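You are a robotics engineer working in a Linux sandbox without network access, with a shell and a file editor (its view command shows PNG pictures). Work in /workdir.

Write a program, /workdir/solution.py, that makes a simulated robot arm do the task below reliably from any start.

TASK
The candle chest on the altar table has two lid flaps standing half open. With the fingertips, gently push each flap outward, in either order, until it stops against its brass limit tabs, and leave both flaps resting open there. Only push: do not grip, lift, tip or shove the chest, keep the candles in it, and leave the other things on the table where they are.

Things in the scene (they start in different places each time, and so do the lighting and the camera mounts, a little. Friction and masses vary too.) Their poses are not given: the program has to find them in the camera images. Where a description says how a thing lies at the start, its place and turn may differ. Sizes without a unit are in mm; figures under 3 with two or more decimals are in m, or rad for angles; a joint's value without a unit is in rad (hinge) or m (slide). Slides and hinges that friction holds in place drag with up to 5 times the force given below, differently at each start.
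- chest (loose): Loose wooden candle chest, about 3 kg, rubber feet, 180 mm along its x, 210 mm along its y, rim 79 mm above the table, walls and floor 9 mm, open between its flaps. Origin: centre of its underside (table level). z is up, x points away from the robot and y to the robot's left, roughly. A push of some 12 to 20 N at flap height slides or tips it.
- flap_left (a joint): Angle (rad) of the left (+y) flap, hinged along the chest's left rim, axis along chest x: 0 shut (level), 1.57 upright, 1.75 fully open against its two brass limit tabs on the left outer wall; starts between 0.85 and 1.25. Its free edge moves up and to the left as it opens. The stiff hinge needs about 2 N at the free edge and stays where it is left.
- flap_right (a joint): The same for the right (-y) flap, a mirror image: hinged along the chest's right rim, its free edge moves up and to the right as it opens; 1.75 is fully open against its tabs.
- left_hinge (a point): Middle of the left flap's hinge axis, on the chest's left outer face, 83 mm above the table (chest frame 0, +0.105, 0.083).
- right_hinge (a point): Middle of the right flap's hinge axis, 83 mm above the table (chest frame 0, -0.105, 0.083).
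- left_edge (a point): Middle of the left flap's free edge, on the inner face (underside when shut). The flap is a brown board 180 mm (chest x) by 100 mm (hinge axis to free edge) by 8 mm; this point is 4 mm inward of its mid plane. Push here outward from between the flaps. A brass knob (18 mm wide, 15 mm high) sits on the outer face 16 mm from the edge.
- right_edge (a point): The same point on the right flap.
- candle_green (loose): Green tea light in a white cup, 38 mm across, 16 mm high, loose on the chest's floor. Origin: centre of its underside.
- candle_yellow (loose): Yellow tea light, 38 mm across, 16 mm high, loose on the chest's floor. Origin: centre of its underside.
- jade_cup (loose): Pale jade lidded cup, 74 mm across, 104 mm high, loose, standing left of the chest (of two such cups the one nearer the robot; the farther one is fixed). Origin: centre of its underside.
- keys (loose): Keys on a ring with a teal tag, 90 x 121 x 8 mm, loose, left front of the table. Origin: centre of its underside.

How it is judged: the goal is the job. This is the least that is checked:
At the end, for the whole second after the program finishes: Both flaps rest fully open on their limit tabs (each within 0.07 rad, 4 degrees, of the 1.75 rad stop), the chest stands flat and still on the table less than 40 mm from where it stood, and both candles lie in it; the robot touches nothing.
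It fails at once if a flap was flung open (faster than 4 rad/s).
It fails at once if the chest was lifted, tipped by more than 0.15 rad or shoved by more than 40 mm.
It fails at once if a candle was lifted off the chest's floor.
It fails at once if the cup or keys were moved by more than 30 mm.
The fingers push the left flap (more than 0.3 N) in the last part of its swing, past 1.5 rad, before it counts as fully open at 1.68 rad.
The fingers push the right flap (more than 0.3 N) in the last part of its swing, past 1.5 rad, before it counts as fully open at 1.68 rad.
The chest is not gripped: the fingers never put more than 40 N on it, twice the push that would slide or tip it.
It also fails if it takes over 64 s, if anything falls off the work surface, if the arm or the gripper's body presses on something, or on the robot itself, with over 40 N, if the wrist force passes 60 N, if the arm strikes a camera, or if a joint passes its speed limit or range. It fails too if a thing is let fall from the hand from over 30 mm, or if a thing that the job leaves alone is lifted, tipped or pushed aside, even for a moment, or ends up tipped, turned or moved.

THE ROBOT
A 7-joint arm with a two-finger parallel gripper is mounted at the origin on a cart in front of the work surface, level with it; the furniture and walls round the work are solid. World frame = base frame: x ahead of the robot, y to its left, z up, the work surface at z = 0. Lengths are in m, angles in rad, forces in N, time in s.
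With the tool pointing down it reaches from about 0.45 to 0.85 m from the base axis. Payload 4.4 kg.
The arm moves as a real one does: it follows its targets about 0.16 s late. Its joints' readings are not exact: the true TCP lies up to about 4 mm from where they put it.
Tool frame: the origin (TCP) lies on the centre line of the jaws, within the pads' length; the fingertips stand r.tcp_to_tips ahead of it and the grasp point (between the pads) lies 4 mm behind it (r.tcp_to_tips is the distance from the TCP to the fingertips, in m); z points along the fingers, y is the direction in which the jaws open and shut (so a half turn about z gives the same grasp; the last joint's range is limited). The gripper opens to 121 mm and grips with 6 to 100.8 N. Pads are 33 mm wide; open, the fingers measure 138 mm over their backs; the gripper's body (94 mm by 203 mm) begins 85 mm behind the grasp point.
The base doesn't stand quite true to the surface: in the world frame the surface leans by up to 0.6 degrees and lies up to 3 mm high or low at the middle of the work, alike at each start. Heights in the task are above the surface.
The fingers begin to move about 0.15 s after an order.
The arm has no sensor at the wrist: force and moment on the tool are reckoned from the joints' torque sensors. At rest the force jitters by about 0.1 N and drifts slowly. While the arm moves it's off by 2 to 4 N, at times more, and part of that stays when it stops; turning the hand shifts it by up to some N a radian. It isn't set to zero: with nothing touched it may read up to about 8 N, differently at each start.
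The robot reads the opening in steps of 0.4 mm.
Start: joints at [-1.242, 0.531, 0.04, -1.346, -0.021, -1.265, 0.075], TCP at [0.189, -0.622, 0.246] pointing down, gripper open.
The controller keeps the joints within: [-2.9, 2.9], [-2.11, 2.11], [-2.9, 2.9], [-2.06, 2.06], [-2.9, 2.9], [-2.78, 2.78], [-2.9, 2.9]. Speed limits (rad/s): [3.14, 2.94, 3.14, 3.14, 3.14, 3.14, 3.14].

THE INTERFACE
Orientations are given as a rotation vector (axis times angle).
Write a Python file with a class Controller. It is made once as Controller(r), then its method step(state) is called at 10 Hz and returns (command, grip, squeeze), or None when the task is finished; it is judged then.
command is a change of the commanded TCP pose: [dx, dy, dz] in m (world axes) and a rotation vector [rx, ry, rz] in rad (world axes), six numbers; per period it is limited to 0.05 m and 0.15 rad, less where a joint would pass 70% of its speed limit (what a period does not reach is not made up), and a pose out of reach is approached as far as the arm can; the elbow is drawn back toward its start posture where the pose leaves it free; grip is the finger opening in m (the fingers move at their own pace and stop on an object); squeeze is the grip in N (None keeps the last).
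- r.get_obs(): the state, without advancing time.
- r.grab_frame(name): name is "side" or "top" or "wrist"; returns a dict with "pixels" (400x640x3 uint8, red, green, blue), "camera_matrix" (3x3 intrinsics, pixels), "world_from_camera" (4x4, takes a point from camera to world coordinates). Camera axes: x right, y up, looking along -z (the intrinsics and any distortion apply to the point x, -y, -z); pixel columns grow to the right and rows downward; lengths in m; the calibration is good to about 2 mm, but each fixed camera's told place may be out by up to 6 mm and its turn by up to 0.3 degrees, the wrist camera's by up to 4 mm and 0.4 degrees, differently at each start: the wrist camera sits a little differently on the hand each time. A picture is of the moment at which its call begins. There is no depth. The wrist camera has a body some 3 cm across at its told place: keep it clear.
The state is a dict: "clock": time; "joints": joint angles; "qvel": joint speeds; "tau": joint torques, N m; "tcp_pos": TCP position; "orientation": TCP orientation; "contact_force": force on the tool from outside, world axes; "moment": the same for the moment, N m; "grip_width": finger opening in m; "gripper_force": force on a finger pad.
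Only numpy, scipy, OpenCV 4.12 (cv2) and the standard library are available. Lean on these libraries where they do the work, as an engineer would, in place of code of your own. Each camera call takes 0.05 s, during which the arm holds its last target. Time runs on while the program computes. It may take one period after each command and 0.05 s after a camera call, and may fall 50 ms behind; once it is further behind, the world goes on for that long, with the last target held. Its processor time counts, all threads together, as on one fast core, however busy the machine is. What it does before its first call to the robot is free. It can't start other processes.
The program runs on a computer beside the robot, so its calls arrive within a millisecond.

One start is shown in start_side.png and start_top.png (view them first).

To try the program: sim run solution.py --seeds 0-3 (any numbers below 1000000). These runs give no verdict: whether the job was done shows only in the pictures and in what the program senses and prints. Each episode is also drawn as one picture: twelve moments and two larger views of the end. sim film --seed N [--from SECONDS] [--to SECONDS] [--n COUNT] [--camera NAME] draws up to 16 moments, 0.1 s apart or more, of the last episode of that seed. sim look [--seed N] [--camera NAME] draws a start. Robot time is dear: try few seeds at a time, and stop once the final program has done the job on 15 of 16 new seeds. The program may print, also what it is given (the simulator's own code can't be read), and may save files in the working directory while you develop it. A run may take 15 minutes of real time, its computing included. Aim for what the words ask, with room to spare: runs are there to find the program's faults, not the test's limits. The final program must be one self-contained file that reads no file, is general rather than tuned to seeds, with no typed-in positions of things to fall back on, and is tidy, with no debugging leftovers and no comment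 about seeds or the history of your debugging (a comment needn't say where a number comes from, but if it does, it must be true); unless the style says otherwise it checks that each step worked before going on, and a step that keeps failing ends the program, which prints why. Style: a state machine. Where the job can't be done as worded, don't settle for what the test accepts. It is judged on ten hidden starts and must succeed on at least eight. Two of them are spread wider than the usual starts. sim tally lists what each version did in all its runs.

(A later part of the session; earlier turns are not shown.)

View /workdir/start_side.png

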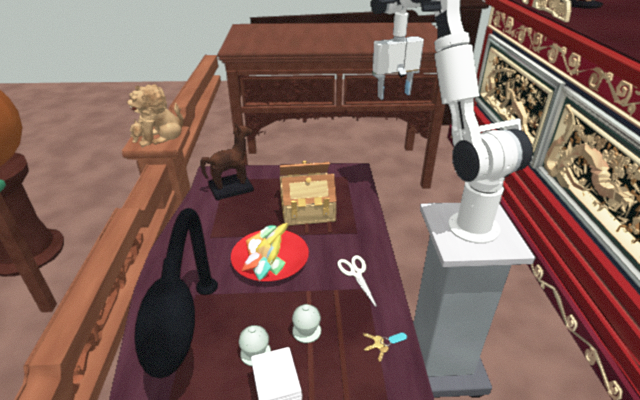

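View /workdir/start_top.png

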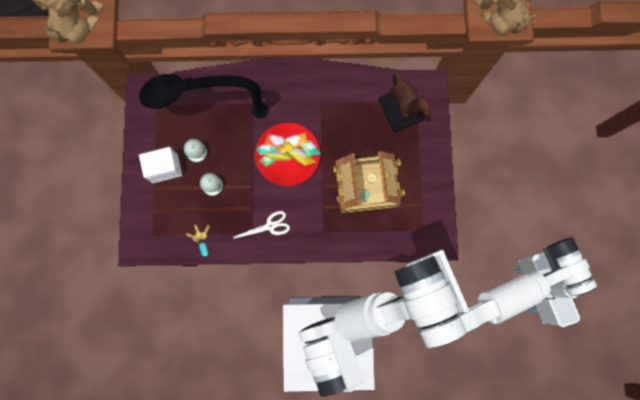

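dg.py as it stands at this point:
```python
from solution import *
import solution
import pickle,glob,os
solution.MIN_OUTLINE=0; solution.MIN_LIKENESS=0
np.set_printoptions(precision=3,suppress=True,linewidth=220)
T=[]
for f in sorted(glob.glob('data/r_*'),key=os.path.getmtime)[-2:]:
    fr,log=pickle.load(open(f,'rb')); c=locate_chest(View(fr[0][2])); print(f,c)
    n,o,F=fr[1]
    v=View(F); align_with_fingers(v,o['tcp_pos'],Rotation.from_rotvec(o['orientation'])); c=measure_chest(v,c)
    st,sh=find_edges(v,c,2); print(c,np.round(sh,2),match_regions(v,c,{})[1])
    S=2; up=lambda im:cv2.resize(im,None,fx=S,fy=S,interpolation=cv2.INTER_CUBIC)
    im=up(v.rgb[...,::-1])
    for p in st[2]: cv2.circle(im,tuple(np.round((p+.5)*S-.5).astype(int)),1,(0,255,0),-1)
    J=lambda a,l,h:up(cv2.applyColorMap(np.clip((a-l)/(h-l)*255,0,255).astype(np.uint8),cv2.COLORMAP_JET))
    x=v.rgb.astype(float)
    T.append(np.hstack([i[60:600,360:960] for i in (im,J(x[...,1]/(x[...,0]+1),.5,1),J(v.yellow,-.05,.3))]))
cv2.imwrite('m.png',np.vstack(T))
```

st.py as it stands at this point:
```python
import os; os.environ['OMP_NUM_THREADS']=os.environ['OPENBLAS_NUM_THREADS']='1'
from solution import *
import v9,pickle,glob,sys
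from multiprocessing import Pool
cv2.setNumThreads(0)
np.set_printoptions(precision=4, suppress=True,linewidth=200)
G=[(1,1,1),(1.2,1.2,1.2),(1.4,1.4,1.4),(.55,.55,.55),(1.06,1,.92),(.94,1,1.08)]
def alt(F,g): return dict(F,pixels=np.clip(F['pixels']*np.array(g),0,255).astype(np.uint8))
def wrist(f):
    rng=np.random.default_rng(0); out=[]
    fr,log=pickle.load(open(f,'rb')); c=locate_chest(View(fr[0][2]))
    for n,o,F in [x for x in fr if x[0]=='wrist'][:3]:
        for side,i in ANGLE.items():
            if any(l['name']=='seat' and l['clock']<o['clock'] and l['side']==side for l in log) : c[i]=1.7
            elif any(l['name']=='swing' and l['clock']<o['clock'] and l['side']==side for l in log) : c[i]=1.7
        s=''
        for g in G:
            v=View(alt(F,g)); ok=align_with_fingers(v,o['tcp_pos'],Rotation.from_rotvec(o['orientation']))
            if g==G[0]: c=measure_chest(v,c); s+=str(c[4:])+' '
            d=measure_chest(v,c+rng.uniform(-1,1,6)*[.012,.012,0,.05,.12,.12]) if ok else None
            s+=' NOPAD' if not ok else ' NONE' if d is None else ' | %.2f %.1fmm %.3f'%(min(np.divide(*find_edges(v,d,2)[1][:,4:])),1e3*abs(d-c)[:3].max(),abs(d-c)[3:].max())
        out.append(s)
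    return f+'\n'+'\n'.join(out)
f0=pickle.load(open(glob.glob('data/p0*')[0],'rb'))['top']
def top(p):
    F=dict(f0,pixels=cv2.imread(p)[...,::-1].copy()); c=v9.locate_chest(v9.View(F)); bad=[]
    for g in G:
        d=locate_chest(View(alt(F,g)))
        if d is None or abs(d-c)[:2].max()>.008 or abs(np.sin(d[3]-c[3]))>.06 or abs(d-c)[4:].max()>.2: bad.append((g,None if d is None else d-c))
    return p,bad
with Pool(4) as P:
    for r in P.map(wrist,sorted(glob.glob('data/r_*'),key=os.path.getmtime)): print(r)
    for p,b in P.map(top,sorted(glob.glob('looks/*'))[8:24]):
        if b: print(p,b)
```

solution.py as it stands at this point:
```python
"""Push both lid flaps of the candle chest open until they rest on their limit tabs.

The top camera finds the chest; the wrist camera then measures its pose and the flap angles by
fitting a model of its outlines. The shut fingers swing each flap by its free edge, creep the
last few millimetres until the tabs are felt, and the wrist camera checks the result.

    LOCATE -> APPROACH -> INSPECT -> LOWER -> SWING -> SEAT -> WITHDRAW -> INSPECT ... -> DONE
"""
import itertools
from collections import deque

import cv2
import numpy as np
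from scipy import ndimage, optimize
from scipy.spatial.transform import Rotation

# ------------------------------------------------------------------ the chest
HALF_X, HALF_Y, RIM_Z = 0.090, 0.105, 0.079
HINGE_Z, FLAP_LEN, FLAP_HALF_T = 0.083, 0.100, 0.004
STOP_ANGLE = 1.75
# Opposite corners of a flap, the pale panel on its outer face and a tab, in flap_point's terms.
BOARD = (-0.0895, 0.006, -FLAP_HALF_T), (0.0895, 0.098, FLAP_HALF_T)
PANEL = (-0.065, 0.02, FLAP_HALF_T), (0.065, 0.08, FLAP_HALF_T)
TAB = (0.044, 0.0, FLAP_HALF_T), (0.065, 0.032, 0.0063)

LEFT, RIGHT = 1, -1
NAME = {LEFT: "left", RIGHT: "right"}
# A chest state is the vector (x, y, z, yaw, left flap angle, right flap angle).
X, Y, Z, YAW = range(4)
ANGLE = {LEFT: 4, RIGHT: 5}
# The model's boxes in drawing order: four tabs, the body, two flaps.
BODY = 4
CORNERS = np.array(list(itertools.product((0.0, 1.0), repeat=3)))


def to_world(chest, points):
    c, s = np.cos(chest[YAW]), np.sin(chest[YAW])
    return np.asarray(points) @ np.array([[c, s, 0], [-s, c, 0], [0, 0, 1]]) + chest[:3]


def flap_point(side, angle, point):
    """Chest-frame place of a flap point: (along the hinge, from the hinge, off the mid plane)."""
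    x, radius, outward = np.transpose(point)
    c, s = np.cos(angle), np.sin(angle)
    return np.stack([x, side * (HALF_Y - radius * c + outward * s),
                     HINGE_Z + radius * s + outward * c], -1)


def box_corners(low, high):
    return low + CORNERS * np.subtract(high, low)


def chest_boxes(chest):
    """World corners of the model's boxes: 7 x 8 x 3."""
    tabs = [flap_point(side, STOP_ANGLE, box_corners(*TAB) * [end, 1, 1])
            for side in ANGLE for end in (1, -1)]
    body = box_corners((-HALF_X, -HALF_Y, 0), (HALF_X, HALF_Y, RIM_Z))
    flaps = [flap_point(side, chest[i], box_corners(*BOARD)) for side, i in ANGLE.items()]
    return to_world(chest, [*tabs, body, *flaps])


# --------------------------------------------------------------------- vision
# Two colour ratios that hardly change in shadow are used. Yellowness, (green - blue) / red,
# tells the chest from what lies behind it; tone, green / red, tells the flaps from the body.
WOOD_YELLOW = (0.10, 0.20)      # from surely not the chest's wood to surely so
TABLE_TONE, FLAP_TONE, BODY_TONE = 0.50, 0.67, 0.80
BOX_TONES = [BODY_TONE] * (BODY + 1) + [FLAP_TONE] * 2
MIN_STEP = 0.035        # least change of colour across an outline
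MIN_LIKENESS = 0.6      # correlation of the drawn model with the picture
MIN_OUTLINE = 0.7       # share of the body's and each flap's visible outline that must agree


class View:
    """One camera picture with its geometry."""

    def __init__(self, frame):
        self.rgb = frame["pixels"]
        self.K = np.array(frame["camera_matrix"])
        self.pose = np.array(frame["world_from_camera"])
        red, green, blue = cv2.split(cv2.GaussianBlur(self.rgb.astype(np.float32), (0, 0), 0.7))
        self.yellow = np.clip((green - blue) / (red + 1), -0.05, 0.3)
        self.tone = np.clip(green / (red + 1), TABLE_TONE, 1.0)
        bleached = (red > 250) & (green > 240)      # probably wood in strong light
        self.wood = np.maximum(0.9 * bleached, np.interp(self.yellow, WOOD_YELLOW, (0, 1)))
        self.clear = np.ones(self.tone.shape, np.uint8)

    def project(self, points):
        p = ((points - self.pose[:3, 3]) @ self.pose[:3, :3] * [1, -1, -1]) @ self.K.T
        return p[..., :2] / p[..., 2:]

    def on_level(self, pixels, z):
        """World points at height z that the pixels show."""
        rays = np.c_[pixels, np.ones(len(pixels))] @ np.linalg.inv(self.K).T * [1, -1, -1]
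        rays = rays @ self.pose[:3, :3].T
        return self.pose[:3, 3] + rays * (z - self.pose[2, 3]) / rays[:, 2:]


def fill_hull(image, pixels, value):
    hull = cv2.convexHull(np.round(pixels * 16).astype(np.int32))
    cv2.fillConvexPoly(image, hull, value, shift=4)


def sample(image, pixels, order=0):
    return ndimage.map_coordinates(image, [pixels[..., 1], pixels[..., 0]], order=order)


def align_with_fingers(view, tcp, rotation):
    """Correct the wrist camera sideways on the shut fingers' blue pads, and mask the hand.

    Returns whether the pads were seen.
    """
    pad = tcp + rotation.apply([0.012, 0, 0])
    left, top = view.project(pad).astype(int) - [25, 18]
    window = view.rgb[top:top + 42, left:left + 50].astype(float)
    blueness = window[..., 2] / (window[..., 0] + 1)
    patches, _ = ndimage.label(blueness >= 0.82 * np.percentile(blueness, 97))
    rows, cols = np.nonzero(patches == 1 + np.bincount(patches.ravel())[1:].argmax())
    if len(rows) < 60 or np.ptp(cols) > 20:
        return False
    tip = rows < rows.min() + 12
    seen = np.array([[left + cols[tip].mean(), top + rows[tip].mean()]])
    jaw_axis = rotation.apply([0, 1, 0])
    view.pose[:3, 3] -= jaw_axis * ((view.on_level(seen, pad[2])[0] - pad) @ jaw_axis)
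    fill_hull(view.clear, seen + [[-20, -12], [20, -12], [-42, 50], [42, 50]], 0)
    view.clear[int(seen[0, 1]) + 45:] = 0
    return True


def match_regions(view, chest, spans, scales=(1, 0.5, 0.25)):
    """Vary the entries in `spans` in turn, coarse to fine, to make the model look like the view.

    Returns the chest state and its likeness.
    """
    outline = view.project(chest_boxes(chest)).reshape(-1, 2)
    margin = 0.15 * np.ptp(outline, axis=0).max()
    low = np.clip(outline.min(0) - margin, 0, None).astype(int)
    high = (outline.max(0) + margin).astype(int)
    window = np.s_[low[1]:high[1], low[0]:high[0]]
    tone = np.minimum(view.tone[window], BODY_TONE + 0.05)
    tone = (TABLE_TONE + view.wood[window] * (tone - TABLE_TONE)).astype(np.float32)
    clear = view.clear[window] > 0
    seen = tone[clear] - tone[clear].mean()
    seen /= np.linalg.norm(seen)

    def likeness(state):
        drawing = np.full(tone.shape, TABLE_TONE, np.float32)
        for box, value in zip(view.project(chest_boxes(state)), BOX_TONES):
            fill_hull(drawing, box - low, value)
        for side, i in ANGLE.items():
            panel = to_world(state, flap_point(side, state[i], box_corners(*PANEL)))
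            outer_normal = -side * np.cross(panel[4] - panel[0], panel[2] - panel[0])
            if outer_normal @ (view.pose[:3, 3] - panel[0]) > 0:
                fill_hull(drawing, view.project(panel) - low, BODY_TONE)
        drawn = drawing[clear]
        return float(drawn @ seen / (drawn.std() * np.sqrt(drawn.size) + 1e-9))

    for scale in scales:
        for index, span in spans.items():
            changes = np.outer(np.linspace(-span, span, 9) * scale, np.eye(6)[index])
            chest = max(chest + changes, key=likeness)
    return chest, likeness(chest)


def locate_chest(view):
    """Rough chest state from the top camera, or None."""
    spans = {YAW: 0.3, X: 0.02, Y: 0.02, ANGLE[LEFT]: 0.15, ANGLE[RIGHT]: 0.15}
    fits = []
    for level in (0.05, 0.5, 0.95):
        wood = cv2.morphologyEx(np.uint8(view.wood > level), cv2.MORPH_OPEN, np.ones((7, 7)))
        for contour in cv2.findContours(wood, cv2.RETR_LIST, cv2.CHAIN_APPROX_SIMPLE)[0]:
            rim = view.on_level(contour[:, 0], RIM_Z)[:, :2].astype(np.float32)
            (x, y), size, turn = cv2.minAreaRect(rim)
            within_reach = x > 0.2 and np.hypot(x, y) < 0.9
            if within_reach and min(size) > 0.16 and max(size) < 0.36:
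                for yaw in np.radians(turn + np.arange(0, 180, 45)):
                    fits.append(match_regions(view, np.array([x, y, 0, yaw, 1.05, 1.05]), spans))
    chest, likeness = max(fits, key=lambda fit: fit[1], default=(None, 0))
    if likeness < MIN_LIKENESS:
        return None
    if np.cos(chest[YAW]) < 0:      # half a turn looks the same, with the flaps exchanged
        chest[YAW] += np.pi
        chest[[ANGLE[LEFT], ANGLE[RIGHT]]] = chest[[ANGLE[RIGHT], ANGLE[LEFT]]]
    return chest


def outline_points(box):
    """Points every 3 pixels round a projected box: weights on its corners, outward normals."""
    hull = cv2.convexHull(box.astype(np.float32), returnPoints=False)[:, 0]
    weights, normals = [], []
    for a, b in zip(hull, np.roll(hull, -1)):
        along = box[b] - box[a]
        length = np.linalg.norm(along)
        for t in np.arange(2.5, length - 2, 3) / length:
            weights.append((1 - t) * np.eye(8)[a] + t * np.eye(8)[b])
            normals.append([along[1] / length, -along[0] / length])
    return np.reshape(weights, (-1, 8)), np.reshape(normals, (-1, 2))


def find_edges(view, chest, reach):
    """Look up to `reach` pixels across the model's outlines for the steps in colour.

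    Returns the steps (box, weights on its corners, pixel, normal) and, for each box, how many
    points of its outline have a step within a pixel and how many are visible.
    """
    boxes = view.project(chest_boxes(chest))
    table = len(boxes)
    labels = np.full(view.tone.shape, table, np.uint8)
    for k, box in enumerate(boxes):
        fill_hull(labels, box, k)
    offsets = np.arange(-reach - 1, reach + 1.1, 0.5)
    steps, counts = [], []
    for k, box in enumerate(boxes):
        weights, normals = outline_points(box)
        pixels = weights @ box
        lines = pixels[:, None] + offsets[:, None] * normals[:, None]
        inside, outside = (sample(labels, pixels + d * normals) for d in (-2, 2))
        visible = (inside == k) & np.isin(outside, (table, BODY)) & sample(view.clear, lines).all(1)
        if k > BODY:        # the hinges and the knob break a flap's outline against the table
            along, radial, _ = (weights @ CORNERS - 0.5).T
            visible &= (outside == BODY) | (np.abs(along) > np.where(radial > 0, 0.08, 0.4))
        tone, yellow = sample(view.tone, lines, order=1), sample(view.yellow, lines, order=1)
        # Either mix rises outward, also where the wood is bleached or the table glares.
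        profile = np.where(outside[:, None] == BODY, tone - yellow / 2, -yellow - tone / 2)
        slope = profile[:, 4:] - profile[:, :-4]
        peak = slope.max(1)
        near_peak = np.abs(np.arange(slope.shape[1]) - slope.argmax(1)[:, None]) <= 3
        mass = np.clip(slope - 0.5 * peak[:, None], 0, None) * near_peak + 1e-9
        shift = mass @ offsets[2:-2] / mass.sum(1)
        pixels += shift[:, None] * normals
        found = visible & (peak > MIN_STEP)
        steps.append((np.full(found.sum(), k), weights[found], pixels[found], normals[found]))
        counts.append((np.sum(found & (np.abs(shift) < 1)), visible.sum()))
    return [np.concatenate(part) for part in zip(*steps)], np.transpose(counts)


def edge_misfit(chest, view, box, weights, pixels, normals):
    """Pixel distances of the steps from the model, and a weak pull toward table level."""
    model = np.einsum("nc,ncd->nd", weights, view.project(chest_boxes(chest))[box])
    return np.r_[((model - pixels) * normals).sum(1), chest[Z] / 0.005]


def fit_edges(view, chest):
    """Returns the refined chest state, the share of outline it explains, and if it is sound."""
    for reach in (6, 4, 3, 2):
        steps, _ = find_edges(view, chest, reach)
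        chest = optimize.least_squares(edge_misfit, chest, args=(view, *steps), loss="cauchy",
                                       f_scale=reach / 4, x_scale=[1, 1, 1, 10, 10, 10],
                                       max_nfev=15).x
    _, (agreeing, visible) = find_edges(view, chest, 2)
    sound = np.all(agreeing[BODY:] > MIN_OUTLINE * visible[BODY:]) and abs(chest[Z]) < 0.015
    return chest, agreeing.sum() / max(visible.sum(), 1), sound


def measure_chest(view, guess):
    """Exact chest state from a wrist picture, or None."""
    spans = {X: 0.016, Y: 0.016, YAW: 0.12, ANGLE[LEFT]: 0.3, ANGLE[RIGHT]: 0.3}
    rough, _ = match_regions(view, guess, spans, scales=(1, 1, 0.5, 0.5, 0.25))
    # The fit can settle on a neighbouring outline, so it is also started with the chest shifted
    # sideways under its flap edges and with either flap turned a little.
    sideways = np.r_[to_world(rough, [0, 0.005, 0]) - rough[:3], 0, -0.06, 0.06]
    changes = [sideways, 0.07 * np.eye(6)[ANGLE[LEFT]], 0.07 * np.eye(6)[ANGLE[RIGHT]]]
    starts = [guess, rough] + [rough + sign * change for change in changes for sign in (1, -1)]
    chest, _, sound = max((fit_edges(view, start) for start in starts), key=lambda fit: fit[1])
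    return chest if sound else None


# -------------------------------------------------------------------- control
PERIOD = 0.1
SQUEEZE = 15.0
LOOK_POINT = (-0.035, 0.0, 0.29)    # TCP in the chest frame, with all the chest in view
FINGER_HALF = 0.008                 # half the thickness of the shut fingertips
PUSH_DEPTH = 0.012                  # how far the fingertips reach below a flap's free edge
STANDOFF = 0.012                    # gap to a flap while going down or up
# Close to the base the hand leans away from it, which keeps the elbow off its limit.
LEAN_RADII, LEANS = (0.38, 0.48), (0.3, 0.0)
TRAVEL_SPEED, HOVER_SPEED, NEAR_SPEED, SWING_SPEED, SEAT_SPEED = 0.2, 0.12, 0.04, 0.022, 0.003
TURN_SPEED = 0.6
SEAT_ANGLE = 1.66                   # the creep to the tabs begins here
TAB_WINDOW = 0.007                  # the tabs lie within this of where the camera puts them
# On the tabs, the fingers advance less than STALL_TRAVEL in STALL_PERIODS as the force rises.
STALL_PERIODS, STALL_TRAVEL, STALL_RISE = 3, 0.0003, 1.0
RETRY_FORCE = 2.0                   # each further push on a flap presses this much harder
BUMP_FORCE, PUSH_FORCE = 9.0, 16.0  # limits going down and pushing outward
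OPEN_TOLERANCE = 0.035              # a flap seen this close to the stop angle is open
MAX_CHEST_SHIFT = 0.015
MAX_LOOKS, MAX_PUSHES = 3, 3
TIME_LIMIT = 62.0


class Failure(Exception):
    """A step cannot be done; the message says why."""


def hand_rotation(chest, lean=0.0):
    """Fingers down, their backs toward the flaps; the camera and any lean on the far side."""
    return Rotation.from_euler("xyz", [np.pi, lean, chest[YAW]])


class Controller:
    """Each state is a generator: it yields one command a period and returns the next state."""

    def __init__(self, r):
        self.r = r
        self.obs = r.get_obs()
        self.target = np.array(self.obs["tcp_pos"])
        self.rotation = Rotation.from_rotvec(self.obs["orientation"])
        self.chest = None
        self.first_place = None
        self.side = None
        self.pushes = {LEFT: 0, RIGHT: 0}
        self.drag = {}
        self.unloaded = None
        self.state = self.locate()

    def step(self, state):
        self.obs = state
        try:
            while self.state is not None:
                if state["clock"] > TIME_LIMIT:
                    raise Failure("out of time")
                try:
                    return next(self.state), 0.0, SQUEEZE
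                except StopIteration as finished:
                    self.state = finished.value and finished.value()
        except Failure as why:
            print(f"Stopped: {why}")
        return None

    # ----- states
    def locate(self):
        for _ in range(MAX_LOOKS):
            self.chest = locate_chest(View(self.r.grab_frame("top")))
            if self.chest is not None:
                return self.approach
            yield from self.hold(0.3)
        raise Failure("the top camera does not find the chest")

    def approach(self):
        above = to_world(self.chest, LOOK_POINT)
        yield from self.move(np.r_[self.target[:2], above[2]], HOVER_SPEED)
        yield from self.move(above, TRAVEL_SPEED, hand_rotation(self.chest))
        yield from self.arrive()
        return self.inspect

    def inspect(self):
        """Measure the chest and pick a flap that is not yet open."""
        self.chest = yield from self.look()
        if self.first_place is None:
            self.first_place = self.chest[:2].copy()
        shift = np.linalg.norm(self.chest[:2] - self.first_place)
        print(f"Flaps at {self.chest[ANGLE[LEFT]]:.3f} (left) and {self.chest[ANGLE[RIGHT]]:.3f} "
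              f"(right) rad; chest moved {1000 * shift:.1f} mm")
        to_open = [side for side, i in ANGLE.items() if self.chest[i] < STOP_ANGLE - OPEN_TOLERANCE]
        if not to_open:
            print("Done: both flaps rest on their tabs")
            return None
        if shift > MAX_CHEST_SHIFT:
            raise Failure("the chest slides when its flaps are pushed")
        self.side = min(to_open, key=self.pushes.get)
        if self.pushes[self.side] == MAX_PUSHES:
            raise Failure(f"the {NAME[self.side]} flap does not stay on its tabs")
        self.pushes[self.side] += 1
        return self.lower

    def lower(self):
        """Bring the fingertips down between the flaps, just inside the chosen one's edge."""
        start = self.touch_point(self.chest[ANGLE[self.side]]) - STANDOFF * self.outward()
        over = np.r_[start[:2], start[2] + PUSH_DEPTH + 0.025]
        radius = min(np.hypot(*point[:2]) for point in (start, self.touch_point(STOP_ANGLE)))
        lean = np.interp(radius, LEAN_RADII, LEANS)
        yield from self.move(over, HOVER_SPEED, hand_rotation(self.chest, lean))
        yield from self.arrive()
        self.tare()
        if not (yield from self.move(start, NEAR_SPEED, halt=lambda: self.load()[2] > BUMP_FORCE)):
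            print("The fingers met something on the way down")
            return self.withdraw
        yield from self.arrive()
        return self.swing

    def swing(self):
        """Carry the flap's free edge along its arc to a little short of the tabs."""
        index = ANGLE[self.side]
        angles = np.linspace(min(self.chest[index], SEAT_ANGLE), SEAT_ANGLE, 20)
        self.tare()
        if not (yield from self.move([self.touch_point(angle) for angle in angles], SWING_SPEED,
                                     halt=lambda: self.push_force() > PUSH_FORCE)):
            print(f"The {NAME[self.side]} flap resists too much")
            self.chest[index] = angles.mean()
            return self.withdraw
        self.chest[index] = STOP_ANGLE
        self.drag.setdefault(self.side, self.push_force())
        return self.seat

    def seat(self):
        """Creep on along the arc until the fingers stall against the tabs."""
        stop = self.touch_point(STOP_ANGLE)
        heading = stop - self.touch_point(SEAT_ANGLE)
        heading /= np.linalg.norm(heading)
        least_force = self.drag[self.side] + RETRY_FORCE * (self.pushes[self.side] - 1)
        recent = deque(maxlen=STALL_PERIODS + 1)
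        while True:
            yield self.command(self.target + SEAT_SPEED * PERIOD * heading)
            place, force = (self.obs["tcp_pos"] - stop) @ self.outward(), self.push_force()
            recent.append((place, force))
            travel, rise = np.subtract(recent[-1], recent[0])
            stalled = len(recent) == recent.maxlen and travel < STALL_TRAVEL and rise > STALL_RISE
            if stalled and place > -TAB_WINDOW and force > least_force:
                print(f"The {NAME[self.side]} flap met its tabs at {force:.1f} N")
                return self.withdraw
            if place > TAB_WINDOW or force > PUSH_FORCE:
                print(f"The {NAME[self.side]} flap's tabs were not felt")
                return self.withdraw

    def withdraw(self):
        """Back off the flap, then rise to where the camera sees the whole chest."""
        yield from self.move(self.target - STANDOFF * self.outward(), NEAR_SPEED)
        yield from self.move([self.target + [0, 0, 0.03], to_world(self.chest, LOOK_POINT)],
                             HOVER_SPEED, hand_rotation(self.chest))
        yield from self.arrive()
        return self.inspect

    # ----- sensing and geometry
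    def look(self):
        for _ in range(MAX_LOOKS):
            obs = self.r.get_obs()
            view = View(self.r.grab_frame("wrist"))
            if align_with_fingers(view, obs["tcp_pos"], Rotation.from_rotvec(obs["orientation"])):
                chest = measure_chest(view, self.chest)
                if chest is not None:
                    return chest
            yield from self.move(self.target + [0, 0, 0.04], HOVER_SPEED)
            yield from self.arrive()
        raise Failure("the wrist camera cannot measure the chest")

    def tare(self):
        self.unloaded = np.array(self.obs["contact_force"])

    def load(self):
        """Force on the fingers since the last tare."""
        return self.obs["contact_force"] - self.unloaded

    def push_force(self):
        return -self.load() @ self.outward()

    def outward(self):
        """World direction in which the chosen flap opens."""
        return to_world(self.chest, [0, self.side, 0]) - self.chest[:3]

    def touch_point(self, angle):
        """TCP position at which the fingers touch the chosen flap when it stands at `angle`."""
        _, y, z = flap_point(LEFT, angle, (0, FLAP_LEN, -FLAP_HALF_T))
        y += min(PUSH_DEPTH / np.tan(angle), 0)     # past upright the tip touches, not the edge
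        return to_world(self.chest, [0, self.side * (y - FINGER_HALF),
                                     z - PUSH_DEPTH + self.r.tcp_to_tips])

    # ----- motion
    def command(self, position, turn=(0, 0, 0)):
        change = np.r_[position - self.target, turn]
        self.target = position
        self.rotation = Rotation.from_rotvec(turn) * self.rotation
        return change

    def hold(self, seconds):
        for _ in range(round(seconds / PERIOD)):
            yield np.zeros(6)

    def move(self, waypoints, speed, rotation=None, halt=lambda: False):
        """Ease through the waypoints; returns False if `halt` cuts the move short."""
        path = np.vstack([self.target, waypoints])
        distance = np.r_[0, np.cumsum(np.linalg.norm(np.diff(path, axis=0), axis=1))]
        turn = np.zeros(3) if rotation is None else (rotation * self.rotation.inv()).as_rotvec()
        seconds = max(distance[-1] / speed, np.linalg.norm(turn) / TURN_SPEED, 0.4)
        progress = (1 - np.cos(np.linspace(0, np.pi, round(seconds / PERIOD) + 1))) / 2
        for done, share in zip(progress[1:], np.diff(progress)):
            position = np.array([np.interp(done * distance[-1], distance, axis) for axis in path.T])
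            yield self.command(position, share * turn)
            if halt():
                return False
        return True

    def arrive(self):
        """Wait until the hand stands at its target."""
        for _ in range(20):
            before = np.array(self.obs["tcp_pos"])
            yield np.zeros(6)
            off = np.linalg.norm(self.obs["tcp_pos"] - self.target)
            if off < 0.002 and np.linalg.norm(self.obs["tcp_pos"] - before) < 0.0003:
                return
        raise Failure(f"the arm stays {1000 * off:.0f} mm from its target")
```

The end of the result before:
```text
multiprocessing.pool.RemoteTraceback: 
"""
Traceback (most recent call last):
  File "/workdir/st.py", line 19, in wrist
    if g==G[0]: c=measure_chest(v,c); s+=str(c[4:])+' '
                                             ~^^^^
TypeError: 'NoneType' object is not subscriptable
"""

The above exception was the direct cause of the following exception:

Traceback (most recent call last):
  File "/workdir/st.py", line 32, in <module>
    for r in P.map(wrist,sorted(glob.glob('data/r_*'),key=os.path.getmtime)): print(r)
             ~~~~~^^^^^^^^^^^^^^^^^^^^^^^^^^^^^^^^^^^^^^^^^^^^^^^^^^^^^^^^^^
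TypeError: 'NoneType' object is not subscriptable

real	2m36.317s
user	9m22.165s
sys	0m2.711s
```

```bash
cd /workdir; cat > dg.py <<'E'
import os; os.environ['OMP_NUM_THREADS']=os.environ['OPENBLAS_NUM_THREADS']='1'
from solution import *
import solution,pickle,glob,time
from multiprocessing import Pool
solution.MIN_OUTLINE=0; cv2.setNumThreads(0)
np.set_printoptions(precision=3,suppress=True,linewidth=220)
def go(f):
    fr,log=pickle.load(open(f,'rb')); c=locate_chest(View(fr[0][2])); out=[f];T=[]
    for n,o,F in [x for x in fr if x[0]=='wrist'][:3]:
        for side,i in ANGLE.items():
            if any(l['name']=='swing' and l['clock']<o['clock'] and l['side']==side for l in log) : c[i]=1.75
        v=View(F); align_with_fingers(v,o['tcp_pos'],Rotation.from_rotvec(o['orientation'])); t=time.process_time(); c=measure_chest(v,c)
        st,(a,b)=find_edges(v,c,2); out.append('  %s %s %.1fs'%(c,a[4:]/b[4:],time.process_time()-t))
        if min(a[4:]/b[4:])<.8:
            S=2; im=cv2.resize(v.rgb[...,::-1],None,fx=S,fy=S,interpolation=cv2.INTER_CUBIC)
            for p,e in zip(st[2],edge_misfit(c,v,*st)): cv2.circle(im,tuple(np.round((p+.5)*S-.5).astype(int)),1,(0,255,0) if abs(e)<1 else (255,0,0),-1)
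            T.append(im[60:600,330:990])
    return '\n'.join(out),T
with Pool(4) as P: R=P.map(go,sorted(glob.glob('data/r_*'),key=os.path.getmtime))
T=[]
for o,t in R: print(o); T+=t[:1]
if T: cv2.imwrite('m.png',np.hstack(T[:3]))
E
python3 dg.py
```

View /workdir/m.png

```text
data/r_0.5238_-0.1904.pkl
  [ 0.524 -0.19  -0.     0.284  1.222  1.148] [1.    0.989 1.   ] 2.2s
  [ 0.524 -0.191 -0.     0.284  1.748  1.147] [1. 1. 1.] 1.9s
  [ 0.524 -0.19  -0.001  0.284  1.748  1.769] [1.    0.986 0.979] 1.9s
data/r_0.5880_-0.1662.pkl
  [ 0.588 -0.166  0.001  5.969  0.961  1.221] [1.    0.99  0.967] 2.7s
  [ 0.588 -0.167  0.     5.97   1.744  1.219] [1.    1.    0.967] 2.0s
  [ 0.588 -0.166 -0.001  5.969  1.745  1.76 ] [1.    0.993 0.993] 1.7s
data/r_0.5738_-0.2297.pkl
  [ 0.574 -0.23   0.002  5.579  1.073  1.013] [1.    0.939 0.657] 2.4s
  [ 0.574 -0.23   0.002  5.579  1.738  1.009] [1.    0.986 0.717] 2.4s
  [ 0.574 -0.23  -0.     5.58   1.739  1.729] [1.    0.979 0.993] 1.8s
data/r_-2.7592_2.6423.pkl
  [ 0.506 -0.005  0.001  0.731  0.876  0.857] [1.    0.981 0.989] 2.6s
  [ 0.507 -0.005  0.001  0.731  0.876  0.856] [1.    0.981 0.988] 1.8s
  [ 0.507 -0.005  0.001  0.731  0.876  0.855] [1.    0.99  0.988] 2.1s
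data/r_0.5236_-0.3397.pkl
  [ 0.524 -0.34  -0.005  6.169  0.86   1.028] [1.    1.    0.929] 2.1s
  [ 0.524 -0.34  -0.005  6.17   1.752  1.022] [1.    0.986 0.929] 2.1s
  [ 0.524 -0.34  -0.006  6.17   1.754  1.753] [1.    0.979 0.909] 2.4s
data/r_0.6253_-0.2153.pkl
  [ 0.625 -0.215 -0.002  5.975  0.947  1.193] [1.    0.99  0.915] 1.8s
  [ 0.625 -0.216 -0.002  5.975  1.741  1.188] [1.    0.986 0.946] 2.5s
  [ 0.625 -0.215 -0.003  5.975  1.741  1.763] [1.    0.972 0.993] 2.0s
data/r_0.6356_-0.1105.pkl
  [ 0.636 -0.11   0.     5.944  0.949  0.883] [1.    0.971 1.   ] 1.7s
  [ 0.636 -0.111  0.     5.942  1.737  0.88 ] [1.    0.915 1.   ] 2.2s
  [ 0.636 -0.111 -0.001  5.943  1.737  1.769] [1.    0.908 0.875] 2.2s
data/r_0.5073_-0.0061.pkl
  [ 0.507 -0.006  0.001  0.731  0.88   0.852] [1.    0.981 0.981] 2.4s
  [ 0.508 -0.007  0.     0.732  1.751  0.848] [1.    0.837 0.98 ] 2.5s
  [ 0.507 -0.006  0.     0.731  1.742  1.761] [1.    0.894 0.874] 2.6s
data/r_0.4088_-0.2522.pkl
  [ 0.409 -0.252 -0.002  6.25   1.2    1.229] [1.    0.903 1.   ] 2.1s
  [ 0.408 -0.253 -0.001  6.25   1.762  1.217] [1.    0.887 0.967] 1.9s
  [ 0.409 -0.253 -0.002  6.25   1.759  1.768] [1.    0.894 0.814] 2.1s
data/r_0.4853_-0.1774.pkl
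  [ 0.485 -0.177  0.002  0.418  1.177  1.178] [1.    0.968 0.926] 2.1s
  [ 0.485 -0.178  0.001  0.419  1.746  1.177] [1.    0.957 0.957] 2.4s
  [ 0.485 -0.177  0.     0.419  1.747  1.763] [1.    0.986 0.986] 2.3s
data/r_0.5739_-0.2297.pkl
  [ 0.574 -0.23   0.002  5.58   1.074  1.012] [1.    0.939 0.636] 2.4s
  [ 0.574 -0.23   0.001  5.579  1.632  1.01 ] [1.    0.978 0.758] 2.4s
  [ 0.574 -0.23   0.     5.58   1.632  1.61 ] [1.    0.963 0.963] 2.8s
data/r_0.7835_-1.7098.pkl
  [ 0.534 -0.115  0.002  0.569  0.975  1.16 ] [1.    0.941 0.936] 2.2s
  [ 0.534 -0.115  0.002  0.569  0.974  1.16 ] [1.    0.979 0.955] 1.8s
  [ 0.534 -0.115  0.002  0.57   0.973  1.159] [1.    0.966 0.976] 1.9s
data/r_-7.5458_1.5802.pkl
  [ 0.526 -0.198 -0.001  0.165  0.899  0.935] [1.    0.941 1.   ] 1.9s
  [ 0.526 -0.198 -0.     0.165  0.898  0.934] [1.    0.949 1.   ] 2.3s
  [ 0.526 -0.198 -0.     0.165  0.897  0.933] [1.    0.947 1.   ] 1.7s
```

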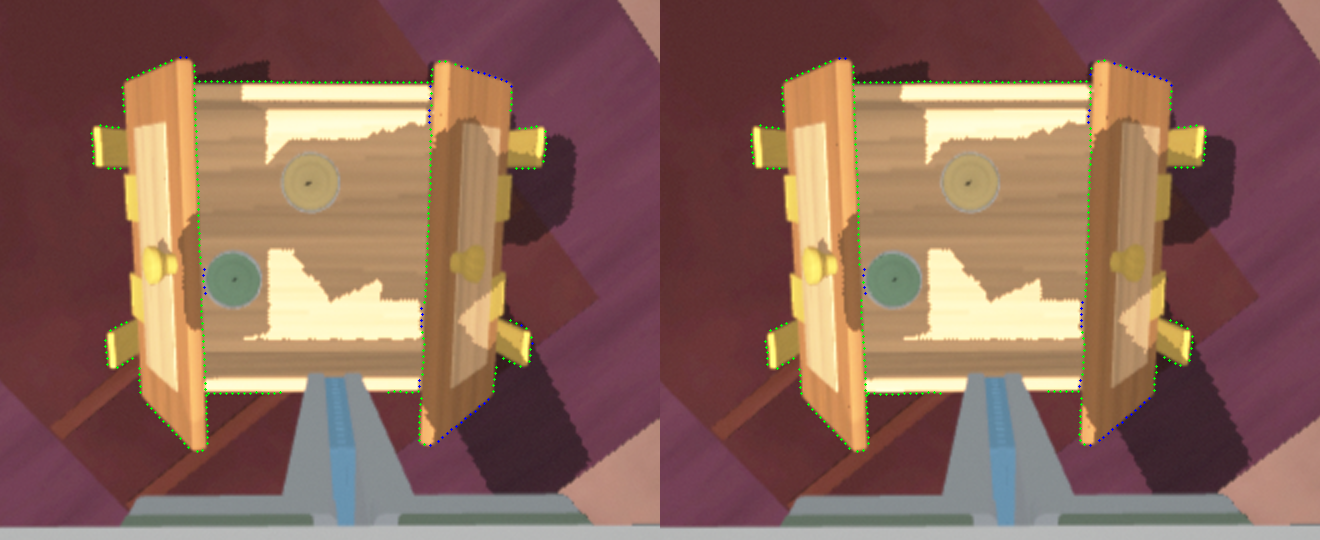

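```bash
cd /workdir; python3 - <<'E'
s=open('solution.py').read()
def rep(a,b):
    global s
    assert a in s,a
    s=s.replace(a,b)
rep("np.abs(shift) < 1)","np.abs(shift) < AGREE_PIXELS)")
rep("have a step within a pixel and how many","agree with a step and how many")
rep("MIN_LIKENESS =","AGREE_PIXELS = 1.5      # a step this close to the model's outline agrees with it\nMIN_LIKENESS =")
rep("MIN_OUTLINE = 0.7 ","MIN_OUTLINE = 0.65")
open('solution.py','w').write(s)
E
time python3 st.py
```

```text
data/r_0.5238_-0.1904.pkl
[1.2221 1.1483]  | 1.00 0.0mm 0.000 | 1.00 0.5mm 0.001 | 0.97 0.8mm 0.005 | 1.00 0.0mm 0.000 | 1.00 0.1mm 0.001 | 1.00 0.1mm 0.001
[1.7484 1.1473]  | 1.00 0.0mm 0.000 | 1.00 0.2mm 0.001 | 1.00 0.6mm 0.004 | 1.00 0.0mm 0.000 | 1.00 0.3mm 0.001 | 1.00 0.2mm 0.001
[1.7482 1.7691]  | 0.98 0.0mm 0.000 | 0.98 0.1mm 0.001 | 0.99 0.6mm 0.004 | 0.99 0.1mm 0.000 | 0.99 0.3mm 0.001 | 0.99 0.2mm 0.001
data/r_0.5880_-0.1662.pkl
[0.9613 1.2212]  | 0.99 0.0mm 0.000 | 1.00 0.0mm 0.001 | 0.96 0.1mm 0.003 | 1.00 0.1mm 0.000 | 1.00 0.1mm 0.000 | 0.99 0.1mm 0.000
[1.7444 1.219 ]  | 1.00 0.0mm 0.000 | 1.00 0.1mm 0.000 | 0.98 0.5mm 0.004 | 1.00 0.1mm 0.000 | 1.00 0.3mm 0.002 | 1.00 0.2mm 0.001
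[1.7448 1.7602]  | 1.00 0.0mm 0.000 | 1.00 0.1mm 0.001 | 1.00 0.0mm 0.001 | 1.00 0.1mm 0.000 | 1.00 0.1mm 0.001 | 1.00 0.0mm 0.001
data/r_0.5738_-0.2297.pkl
[1.0733 1.0126]  | 0.96 0.0mm 0.000 | 0.88 0.3mm 0.002 | 0.83 0.3mm 0.004 | 0.96 0.0mm 0.000 | 0.97 0.3mm 0.001 | 0.94 0.0mm 0.000
[1.7378 1.0092]  | 1.00 0.0mm 0.000 | 0.80 3.2mm 0.052 | 0.91 0.2mm 0.000 | 1.00 0.1mm 0.000 | 1.00 0.2mm 0.001 | 1.00 0.1mm 0.000
[1.7388 1.7292]  | 0.99 0.0mm 0.000 | 0.99 0.1mm 0.001 | 0.94 0.2mm 0.001 | 0.99 0.0mm 0.000 | 0.99 0.1mm 0.002 | 0.99 0.1mm 0.001
data/r_-2.7592_2.6423.pkl
[0.8759 0.8565]  | 1.00 0.0mm 0.000 | 1.00 0.1mm 0.007 | 1.00 0.1mm 0.003 | 1.00 0.0mm 0.000 | 1.00 0.4mm 0.002 | 1.00 0.4mm 0.004
[0.8755 0.8559]  | 1.00 0.0mm 0.000 | 1.00 0.0mm 0.002 | 1.00 0.1mm 0.004 | 1.00 0.0mm 0.000 | 1.00 0.4mm 0.002 | 1.00 0.3mm 0.002
[0.8761 0.8551]  | 1.00 0.0mm 0.000 | 1.00 0.1mm 0.002 | 1.00 0.1mm 0.004 | 1.00 0.0mm 0.000 | 1.00 0.4mm 0.002 | 1.00 0.3mm 0.003
data/r_0.5236_-0.3397.pkl
[0.8602 1.0285]  | 1.00 0.0mm 0.000 | 0.85 0.1mm 0.002 | 0.79 1.3mm 0.085 | 1.00 0.0mm 0.000 | 0.99 0.4mm 0.002 | 1.00 0.4mm 0.002
[1.7524 1.0217]  | 1.00 0.0mm 0.000 | 1.00 0.0mm 0.001 | 1.00 0.1mm 0.005 | 1.00 0.0mm 0.000 | 1.00 0.1mm 0.002 | 1.00 0.2mm 0.001
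[1.7536 1.7526]  | 1.00 0.0mm 0.000 | 1.00 0.1mm 0.001 | 1.00 0.7mm 0.007 | 1.00 0.0mm 0.000 | 1.00 0.2mm 0.001 | 1.00 0.4mm 0.002
data/r_0.6253_-0.2153.pkl
[0.9469 1.1927]  | 0.99 0.0mm 0.000 | 0.98 0.1mm 0.002 | 0.94 0.4mm 0.008 | 0.99 0.0mm 0.000 | 0.99 0.4mm 0.001 | 0.99 0.2mm 0.000
[1.7404 1.1885]  | 0.78 4.1mm 0.055 | 0.79 4.0mm 0.054 | 0.79 3.6mm 0.047 | 1.00 0.1mm 0.000 | 0.78 4.1mm 0.056 | 0.97 0.1mm 0.000
[1.7411 1.7625]  | 1.00 0.0mm 0.000 | 1.00 0.2mm 0.001 | 0.96 0.2mm 0.002 | 1.00 0.1mm 0.000 | 1.00 0.1mm 0.002 | 1.00 0.1mm 0.002
data/r_0.6356_-0.1105.pkl
[0.9495 0.8826]  | 0.99 0.0mm 0.000 | 1.00 0.1mm 0.000 | 0.89 0.3mm 0.001 | 1.00 0.1mm 0.001 | 1.00 0.3mm 0.001 | 1.00 0.1mm 0.001
[1.7372 0.8801]  | 0.94 0.0mm 0.000 | 0.96 0.1mm 0.000 | 0.91 0.0mm 0.001 | 0.94 0.0mm 0.000 | 0.93 0.4mm 0.002 | 0.96 0.2mm 0.001
[1.7368 1.7689]  | 0.93 0.0mm 0.000 NONE | 0.88 0.4mm 0.005 | 0.93 0.1mm 0.001 | 0.91 0.4mm 0.004 | 0.94 0.1mm 0.001
data/r_0.5073_-0.0061.pkl
[0.8796 0.8516]  | 1.00 0.0mm 0.000 | 1.00 0.1mm 0.002 | 1.00 0.1mm 0.003 | 1.00 0.0mm 0.000 | 1.00 0.3mm 0.003 | 1.00 0.2mm 0.002
[1.751  0.8475]  | 0.89 0.0mm 0.000 | 0.89 0.2mm 0.004 | 0.89 0.1mm 0.004 | 0.89 0.0mm 0.000 | 0.83 0.1mm 0.002 | 0.87 0.0mm 0.001
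[1.7416 1.7611]  | 0.95 0.0mm 0.000 | 0.96 0.2mm 0.002 | 0.96 0.4mm 0.007 | 0.95 0.0mm 0.000 | 0.90 0.0mm 0.002 | 0.95 0.2mm 0.001
data/r_0.4088_-0.2522.pkl
[1.2003 1.2293]  | 0.97 0.0mm 0.000 | 0.66 2.1mm 0.051 | 0.69 3.5mm 0.050 | 0.97 0.0mm 0.000 | 0.86 0.2mm 0.004 | 0.99 0.7mm 0.002
[1.7623 1.2171]  | 0.96 0.0mm 0.000 | 0.98 0.5mm 0.004 | 0.72 1.2mm 0.008 | 0.98 0.1mm 0.000 | 0.83 0.4mm 0.006 | 0.98 0.3mm 0.002
[1.7596 1.7675]  | 0.99 0.0mm 0.000 | 0.96 0.2mm 0.004 | 0.99 1.3mm 0.009 | 0.99 0.0mm 0.000 | 0.83 0.2mm 0.004 | 0.99 0.1mm 0.001
data/r_0.4853_-0.1774.pkl
[1.1773 1.1779]  | 1.00 0.0mm 0.000 | 1.00 0.3mm 0.001 | 0.99 0.6mm 0.005 | 1.00 0.0mm 0.000 | 1.00 0.1mm 0.001 | 1.00 0.1mm 0.001
[1.7464 1.1772]  | 1.00 0.0mm 0.000 | 1.00 0.1mm 0.000 | 1.00 0.4mm 0.002 | 1.00 0.0mm 0.000 | 0.99 0.2mm 0.002 | 1.00 0.1mm 0.001
[1.7467 1.7635]  | 1.00 0.0mm 0.000 | 1.00 0.1mm 0.000 | 1.00 0.3mm 0.003 | 1.00 0.0mm 0.000 | 0.99 0.1mm 0.001 | 1.00 0.1mm 0.001
data/r_0.5739_-0.2297.pkl
[1.0736 1.0125]  | 0.91 0.0mm 0.000 | 0.85 0.2mm 0.002 | 0.83 0.1mm 0.005 | 0.92 0.0mm 0.000 | 0.95 0.3mm 0.001 | 0.92 0.0mm 0.000
[1.6323 1.01  ]  | 1.00 0.0mm 0.000 | 0.99 0.1mm 0.001 | 0.94 0.1mm 0.002 | 1.00 0.1mm 0.000 | 1.00 0.2mm 0.001 | 0.99 0.1mm 0.000
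[1.632  1.6101]  | 0.99 0.0mm 0.000 | 0.99 0.0mm 0.002 | 0.99 0.1mm 0.002 | 0.99 0.0mm 0.000 | 0.99 0.1mm 0.002 | 0.99 0.0mm 0.001
data/r_0.7835_-1.7098.pkl
[0.9749 1.1599]  | 0.98 0.0mm 0.000 | 0.95 0.7mm 0.003 | 0.94 0.9mm 0.005 | 0.99 0.0mm 0.000 | 0.95 0.3mm 0.001 | 0.99 0.1mm 0.003
[0.9739 1.1598]  | 0.99 0.0mm 0.000 | 0.94 0.9mm 0.004 | 0.94 0.8mm 0.005 | 0.99 0.0mm 0.000 | 0.95 0.4mm 0.000 | 0.99 0.1mm 0.003
[0.9734 1.1593]  | 0.98 0.0mm 0.000 | 0.93 0.9mm 0.004 | 0.92 0.9mm 0.005 | 0.98 0.0mm 0.000 | 0.94 0.3mm 0.000 | 1.00 0.1mm 0.003
data/r_-7.5458_1.5802.pkl
[0.8991 0.9348]  | 0.96 0.0mm 0.000 | 0.94 0.2mm 0.004 | 0.95 0.1mm 0.006 | 0.96 0.1mm 0.000 | 0.94 0.1mm 0.001 | 0.97 0.3mm 0.003
[0.898  0.9339]  | 0.97 0.0mm 0.000 | 0.94 0.2mm 0.004 | 0.94 0.0mm 0.006 | 0.97 0.0mm 0.000 | 0.95 0.1mm 0.002 NONE
[0.8968 0.9325]  | 0.99 0.0mm 0.000 | 0.96 0.1mm 0.005 | 0.93 0.1mm 0.006 NONE | 0.97 0.1mm 0.002 NONE

real	3m3.843s
user	10m36.685s
sys	0m2.774s
```

```bash
cd /workdir; python3 - <<'E'
s=open('solution.py').read()
a=s.index("    # The fit can settle"); b=s.index("    return chest if sound else None")
s=s[:a]+'''    fits = [fit_edges(view, guess), fit_edges(view, rough)]
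    # A fit can settle on a neighbouring outline, so the best is tried again with either flap
    # turned a little, and with the chest shifted sideways under its flap edges.
    sideways = np.r_[to_world(rough, [0, 0.005, 0]) - rough[:3], 0, -0.06, 0.06]
    for change in (*(0.08 * np.eye(6)[list(ANGLE.values())]), sideways):
        best = max(fits, key=lambda fit: fit[1])[0]
        fits += [fit_edges(view, best + change), fit_edges(view, best - change)]
    chest, _, sound = max(fits, key=lambda fit: fit[1])
'''+s[b:]
open('solution.py','w').write(s)
E
sed -i 's/\[8:24\]/[24:32]/' st.py; python3 st.py > st.txt; grep -c '^\[' st.txt; grep -E 'NO|looks|[2-9]\.[0-9]mm|mm 0\.0[2-9]|mm 0\.[1-9]' st.txt; awk 'length>100' solution.py; python3 -m pyflakes solution.py 2>&1 | head -3
```

```text
39
[1.7378 1.0092]  | 1.00 0.0mm 0.000 | 0.80 3.2mm 0.052 | 0.91 0.2mm 0.000 | 1.00 0.1mm 0.000 | 1.00 0.2mm 0.001 | 1.00 0.1mm 0.000
[0.8602 1.0285]  | 1.00 0.0mm 0.000 | 0.79 1.1mm 0.079 | 0.79 1.3mm 0.085 | 1.00 0.0mm 0.000 | 0.99 0.4mm 0.002 | 1.00 0.4mm 0.002
[1.7951 1.1473]  | 0.78 0.0mm 0.000 | 0.79 0.3mm 0.002 | 0.79 0.5mm 0.008 | 0.79 0.1mm 0.000 | 0.78 0.4mm 0.001 | 0.97 4.1mm 0.054
[1.7368 1.7689]  | 0.93 0.0mm 0.000 NONE | 0.88 0.4mm 0.005 | 0.93 0.1mm 0.001 | 0.91 0.4mm 0.004 | 0.94 0.1mm 0.001
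[1.2003 1.2293]  | 0.97 0.0mm 0.000 | 0.67 2.1mm 0.051 | 0.69 3.5mm 0.050 | 0.97 0.0mm 0.000 | 0.86 0.2mm 0.004 | 0.99 0.7mm 0.002
[0.9734 1.1593]  | 0.98 0.0mm 0.000 | 0.77 0.8mm 0.080 | 0.92 0.9mm 0.005 | 0.98 0.0mm 0.000 | 0.94 0.3mm 0.000 | 1.00 0.1mm 0.003
```

```bash
cd /workdir; cat > dg.py <<'E'
from solution import *
import solution,pickle
np.set_printoptions(precision=4,suppress=True,linewidth=220)
fr,log=pickle.load(open('data/r_0.6253_-0.2153.pkl','rb')); W=[x for x in fr if x[0]=='wrist']
def V(x):
    n,o,F=x; v=View(F); align_with_fingers(v,o['tcp_pos'],Rotation.from_rotvec(o['orientation'])); return v
c=measure_chest(V(W[0]),locate_chest(View(fr[0][2]))); print(c); c[4]=1.7; v=V(W[1])
fe=solution.fit_edges
def spy(v,s): r=fe(v,s); print(s,'->',r); return r
solution.fit_edges=spy
d=measure_chest(v,c); c[4]=1.74; T=[]
for k in (d,fe(v,c)[0]):
    st,_=find_edges(v,k,2); S=3; im=cv2.resize(v.rgb[...,::-1],None,fx=S,fy=S,interpolation=cv2.INTER_CUBIC); print(_, fe(v,k))
    for b in v.project(chest_boxes(k)): cv2.polylines(im,[cv2.convexHull(np.round((b+.5)*S-.5).astype(np.int32))],True,(255,255,0),1)
    T.append(im[100:850,480:1420])
cv2.imwrite('m.png',np.hstack(T))
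E
python3 dg.py
```

View /workdir/m.png

```text
[ 0.6252 -0.2153 -0.0022  5.9746  0.9469  1.1927]
[ 0.6252 -0.2153 -0.0022  5.9746  1.7     1.1927] -> (array([ 0.624 , -0.2197, -0.0035,  5.9752,  1.7951,  1.1473]), np.float64(0.8835227272727273), np.True_)
[ 0.6252 -0.2133 -0.0022  5.9746  1.7     1.2115] -> (array([ 0.624 , -0.2197, -0.0035,  5.9752,  1.7951,  1.1473]), np.float64(0.8835227272727273), np.True_)
[ 0.624  -0.2197 -0.0035  5.9752  1.8751  1.1473] -> (array([ 0.624 , -0.2197, -0.0035,  5.9752,  1.7951,  1.1473]), np.float64(0.8835227272727273), np.True_)
[ 0.624  -0.2197 -0.0035  5.9752  1.7151  1.1473] -> (array([ 0.624 , -0.2197, -0.0035,  5.9752,  1.7951,  1.1473]), np.float64(0.8835227272727273), np.True_)
[ 0.624  -0.2197 -0.0035  5.9752  1.7951  1.2273] -> (array([ 0.6239, -0.2199, -0.0029,  5.9755,  1.7955,  1.2686]), np.float64(0.6880222841225627), np.False_)
[ 0.624  -0.2197 -0.0035  5.9752  1.7951  1.0673] -> (array([ 0.624 , -0.2198, -0.0032,  5.9754,  1.7949,  1.0747]), np.float64(0.7457142857142857), np.False_)
[ 0.6255 -0.2149 -0.0035  5.9752  1.7351  1.2073] -> (array([ 0.624 , -0.2197, -0.0035,  5.9752,  1.7951,  1.1473]), np.float64(0.8835227272727273), np.True_)
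[ 0.6225 -0.2245 -0.0035  5.9752  1.8551  1.0873] -> (array([ 0.624 , -0.2197, -0.0035,  5.9752,  1.7951,  1.1473]), np.float64(0.8835227272727273), np.True_)
[[  0   0   8   1  88 141  73]
 [  0   0  14  13  88 144  93]] (array([ 0.624 , -0.2197, -0.0035,  5.9752,  1.7951,  1.1473]), np.float64(0.8835227272727273), np.True_)
[[  0   0   8   1  88 141  73]
 [  0   0  14  13  88 144  93]] (array([ 0.624 , -0.2197, -0.0035,  5.9752,  1.7951,  1.1473]), np.float64(0.8835227272727273), np.True_)
```

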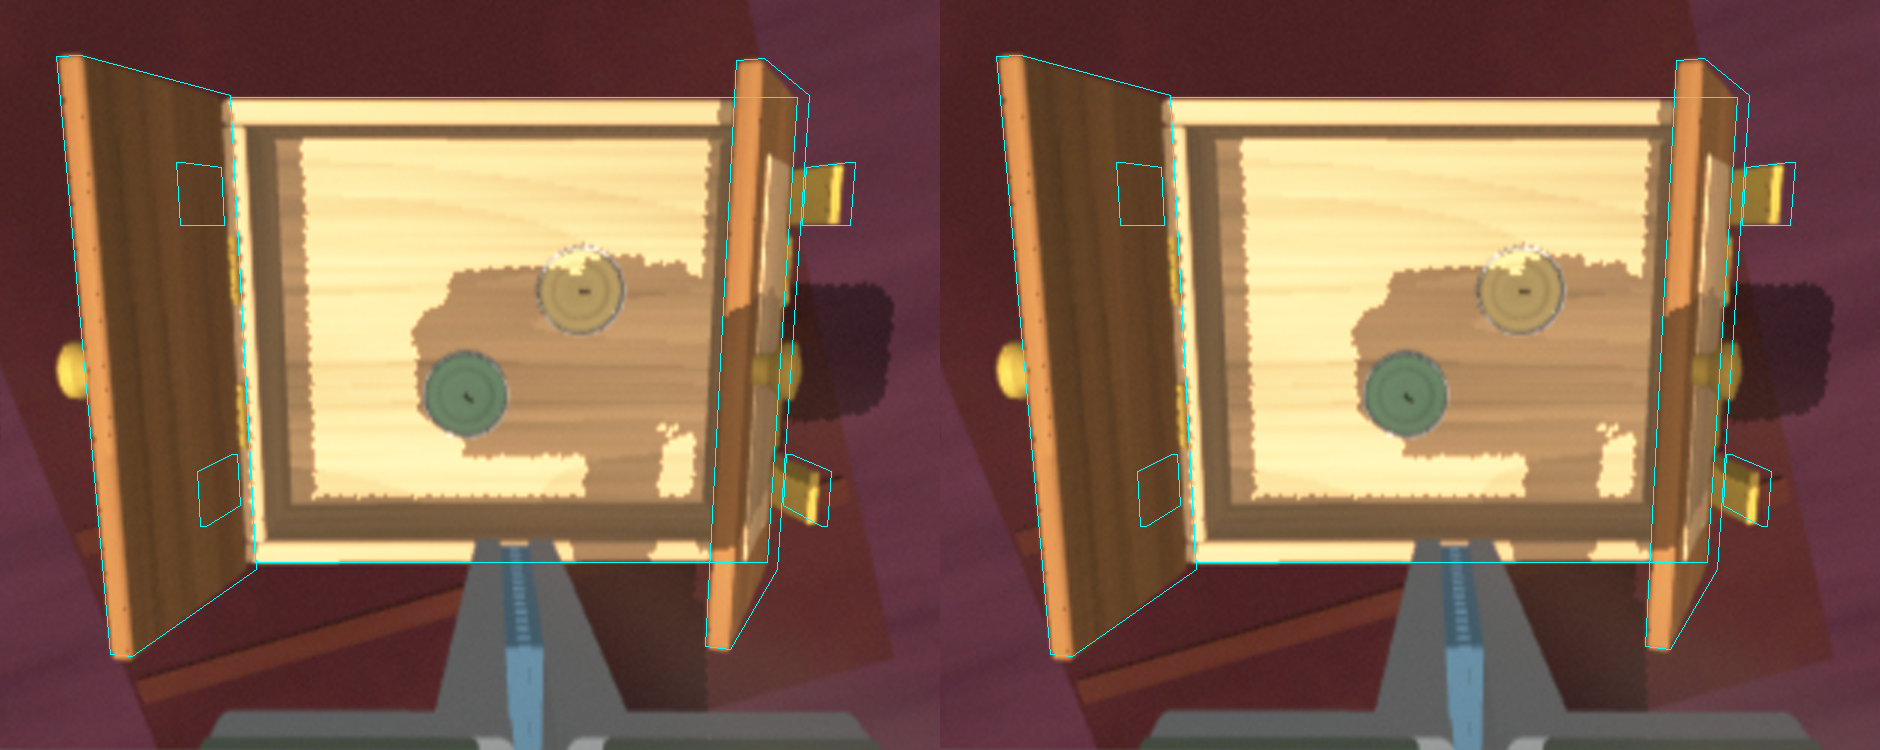

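```bash
cd /workdir; python3 - <<'E'
s=open('solution.py').read()
def rep(a,b):
    global s
    assert a in s,a
    s=s.replace(a,b)
rep("def fit_edges(view, chest):","def fit_edges(view, chest, reaches=(2, 2, 2)):")
rep("for reach in (6, 4, 3, 2):","for reach in reaches:")
rep("fits = [fit_edges(view, guess), fit_edges(view, rough)]","fits = [fit_edges(view, guess), fit_edges(view, rough), fit_edges(view, rough, (6, 4, 3, 2))]")
rep("[0, 0.005, 0]) - rough[:3], 0, -0.06, 0.06]","[0, 0.004, 0]) - rough[:3], 0, -0.045, 0.045]")
open('solution.py','w').write(s)
E
python3 st.py > st.txt; grep -c '^\[' st.txt; grep -E 'NO|looks|[2-9]\.[0-9]mm|mm 0\.0[2-9]|mm 0\.[1-9]' st.txt; echo; cut -c1-22 st.txt | grep '^\[' | paste - - -; awk 'length>100' solution.py
```

```text
39
[0.8603 1.0284]  | 1.00 0.0mm 0.000 | 0.85 0.1mm 0.002 | 0.79 1.3mm 0.085 | 1.00 0.0mm 0.000 | 0.99 0.4mm 0.002 | 1.00 0.5mm 0.001
[1.7368 1.7689]  | 0.93 0.0mm 0.000 NONE | 0.88 0.4mm 0.005 NONE NONE | 0.94 0.1mm 0.001
[1.2006 1.2291]  | 0.97 0.0mm 0.000 | 0.88 1.2mm 0.015 | 0.69 3.5mm 0.050 | 0.97 0.0mm 0.000 | 0.86 0.2mm 0.004 | 0.99 0.7mm 0.001
[0.898  0.9339]  | 0.97 0.0mm 0.000 | 0.94 0.2mm 0.004 | 0.94 0.0mm 0.006 NONE | 0.95 0.1mm 0.002 NONE
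[0.8968 0.9326]  | 0.99 0.0mm 0.000 | 0.96 0.1mm 0.005 | 0.93 0.1mm 0.005 NONE | 0.97 0.2mm 0.002 | 0.74 0.7mm 0.092

[1.2221 1.1484]  | 1.0	[1.7482 1.1474]  | 1.0	[1.7481 1.7691]  | 0.9
[0.9613 1.2213]  | 1.0	[1.7443 1.219 ]  | 1.0	[1.7448 1.7603]  | 1.0
[1.0734 1.0026]  | 0.9	[1.7378 1.0092]  | 1.0	[1.7336 1.73  ]  | 0.9
[0.8758 0.8565]  | 1.0	[0.8754 0.8559]  | 1.0	[0.8761 0.8551]  | 1.0
[0.8603 1.0284]  | 1.0	[1.7524 1.0217]  | 1.0	[1.7536 1.7526]  | 1.0
[0.9469 1.1927]  | 0.9	[1.7403 1.1885]  | 1.0	[1.7412 1.7625]  | 1.0
[0.9494 0.8827]  | 1.0	[1.7371 0.8801]  | 0.9	[1.7368 1.7689]  | 0.9
[0.8798 0.8514]  | 1.0	[1.7493 0.8484]  | 0.9	[1.7419 1.7607]  | 0.9
[1.2006 1.2291]  | 0.9	[1.7615 1.2174]  | 0.9	[1.759 1.768]  | 0.99 
[1.1772 1.1779]  | 1.0	[1.7464 1.1772]  | 1.0	[1.7465 1.7635]  | 1.0
[1.0737 1.0022]  | 0.9	[1.6324 1.01  ]  | 1.0	[1.632  1.6102]  | 0.9
[0.9735 1.1598]  | 0.9	[0.9739 1.1598]  | 0.9	[0.9734 1.1593]  | 0.9
[0.8991 0.9348]  | 0.9	[0.898  0.9339]  | 0.9	[0.8968 0.9326]  | 0.9
```

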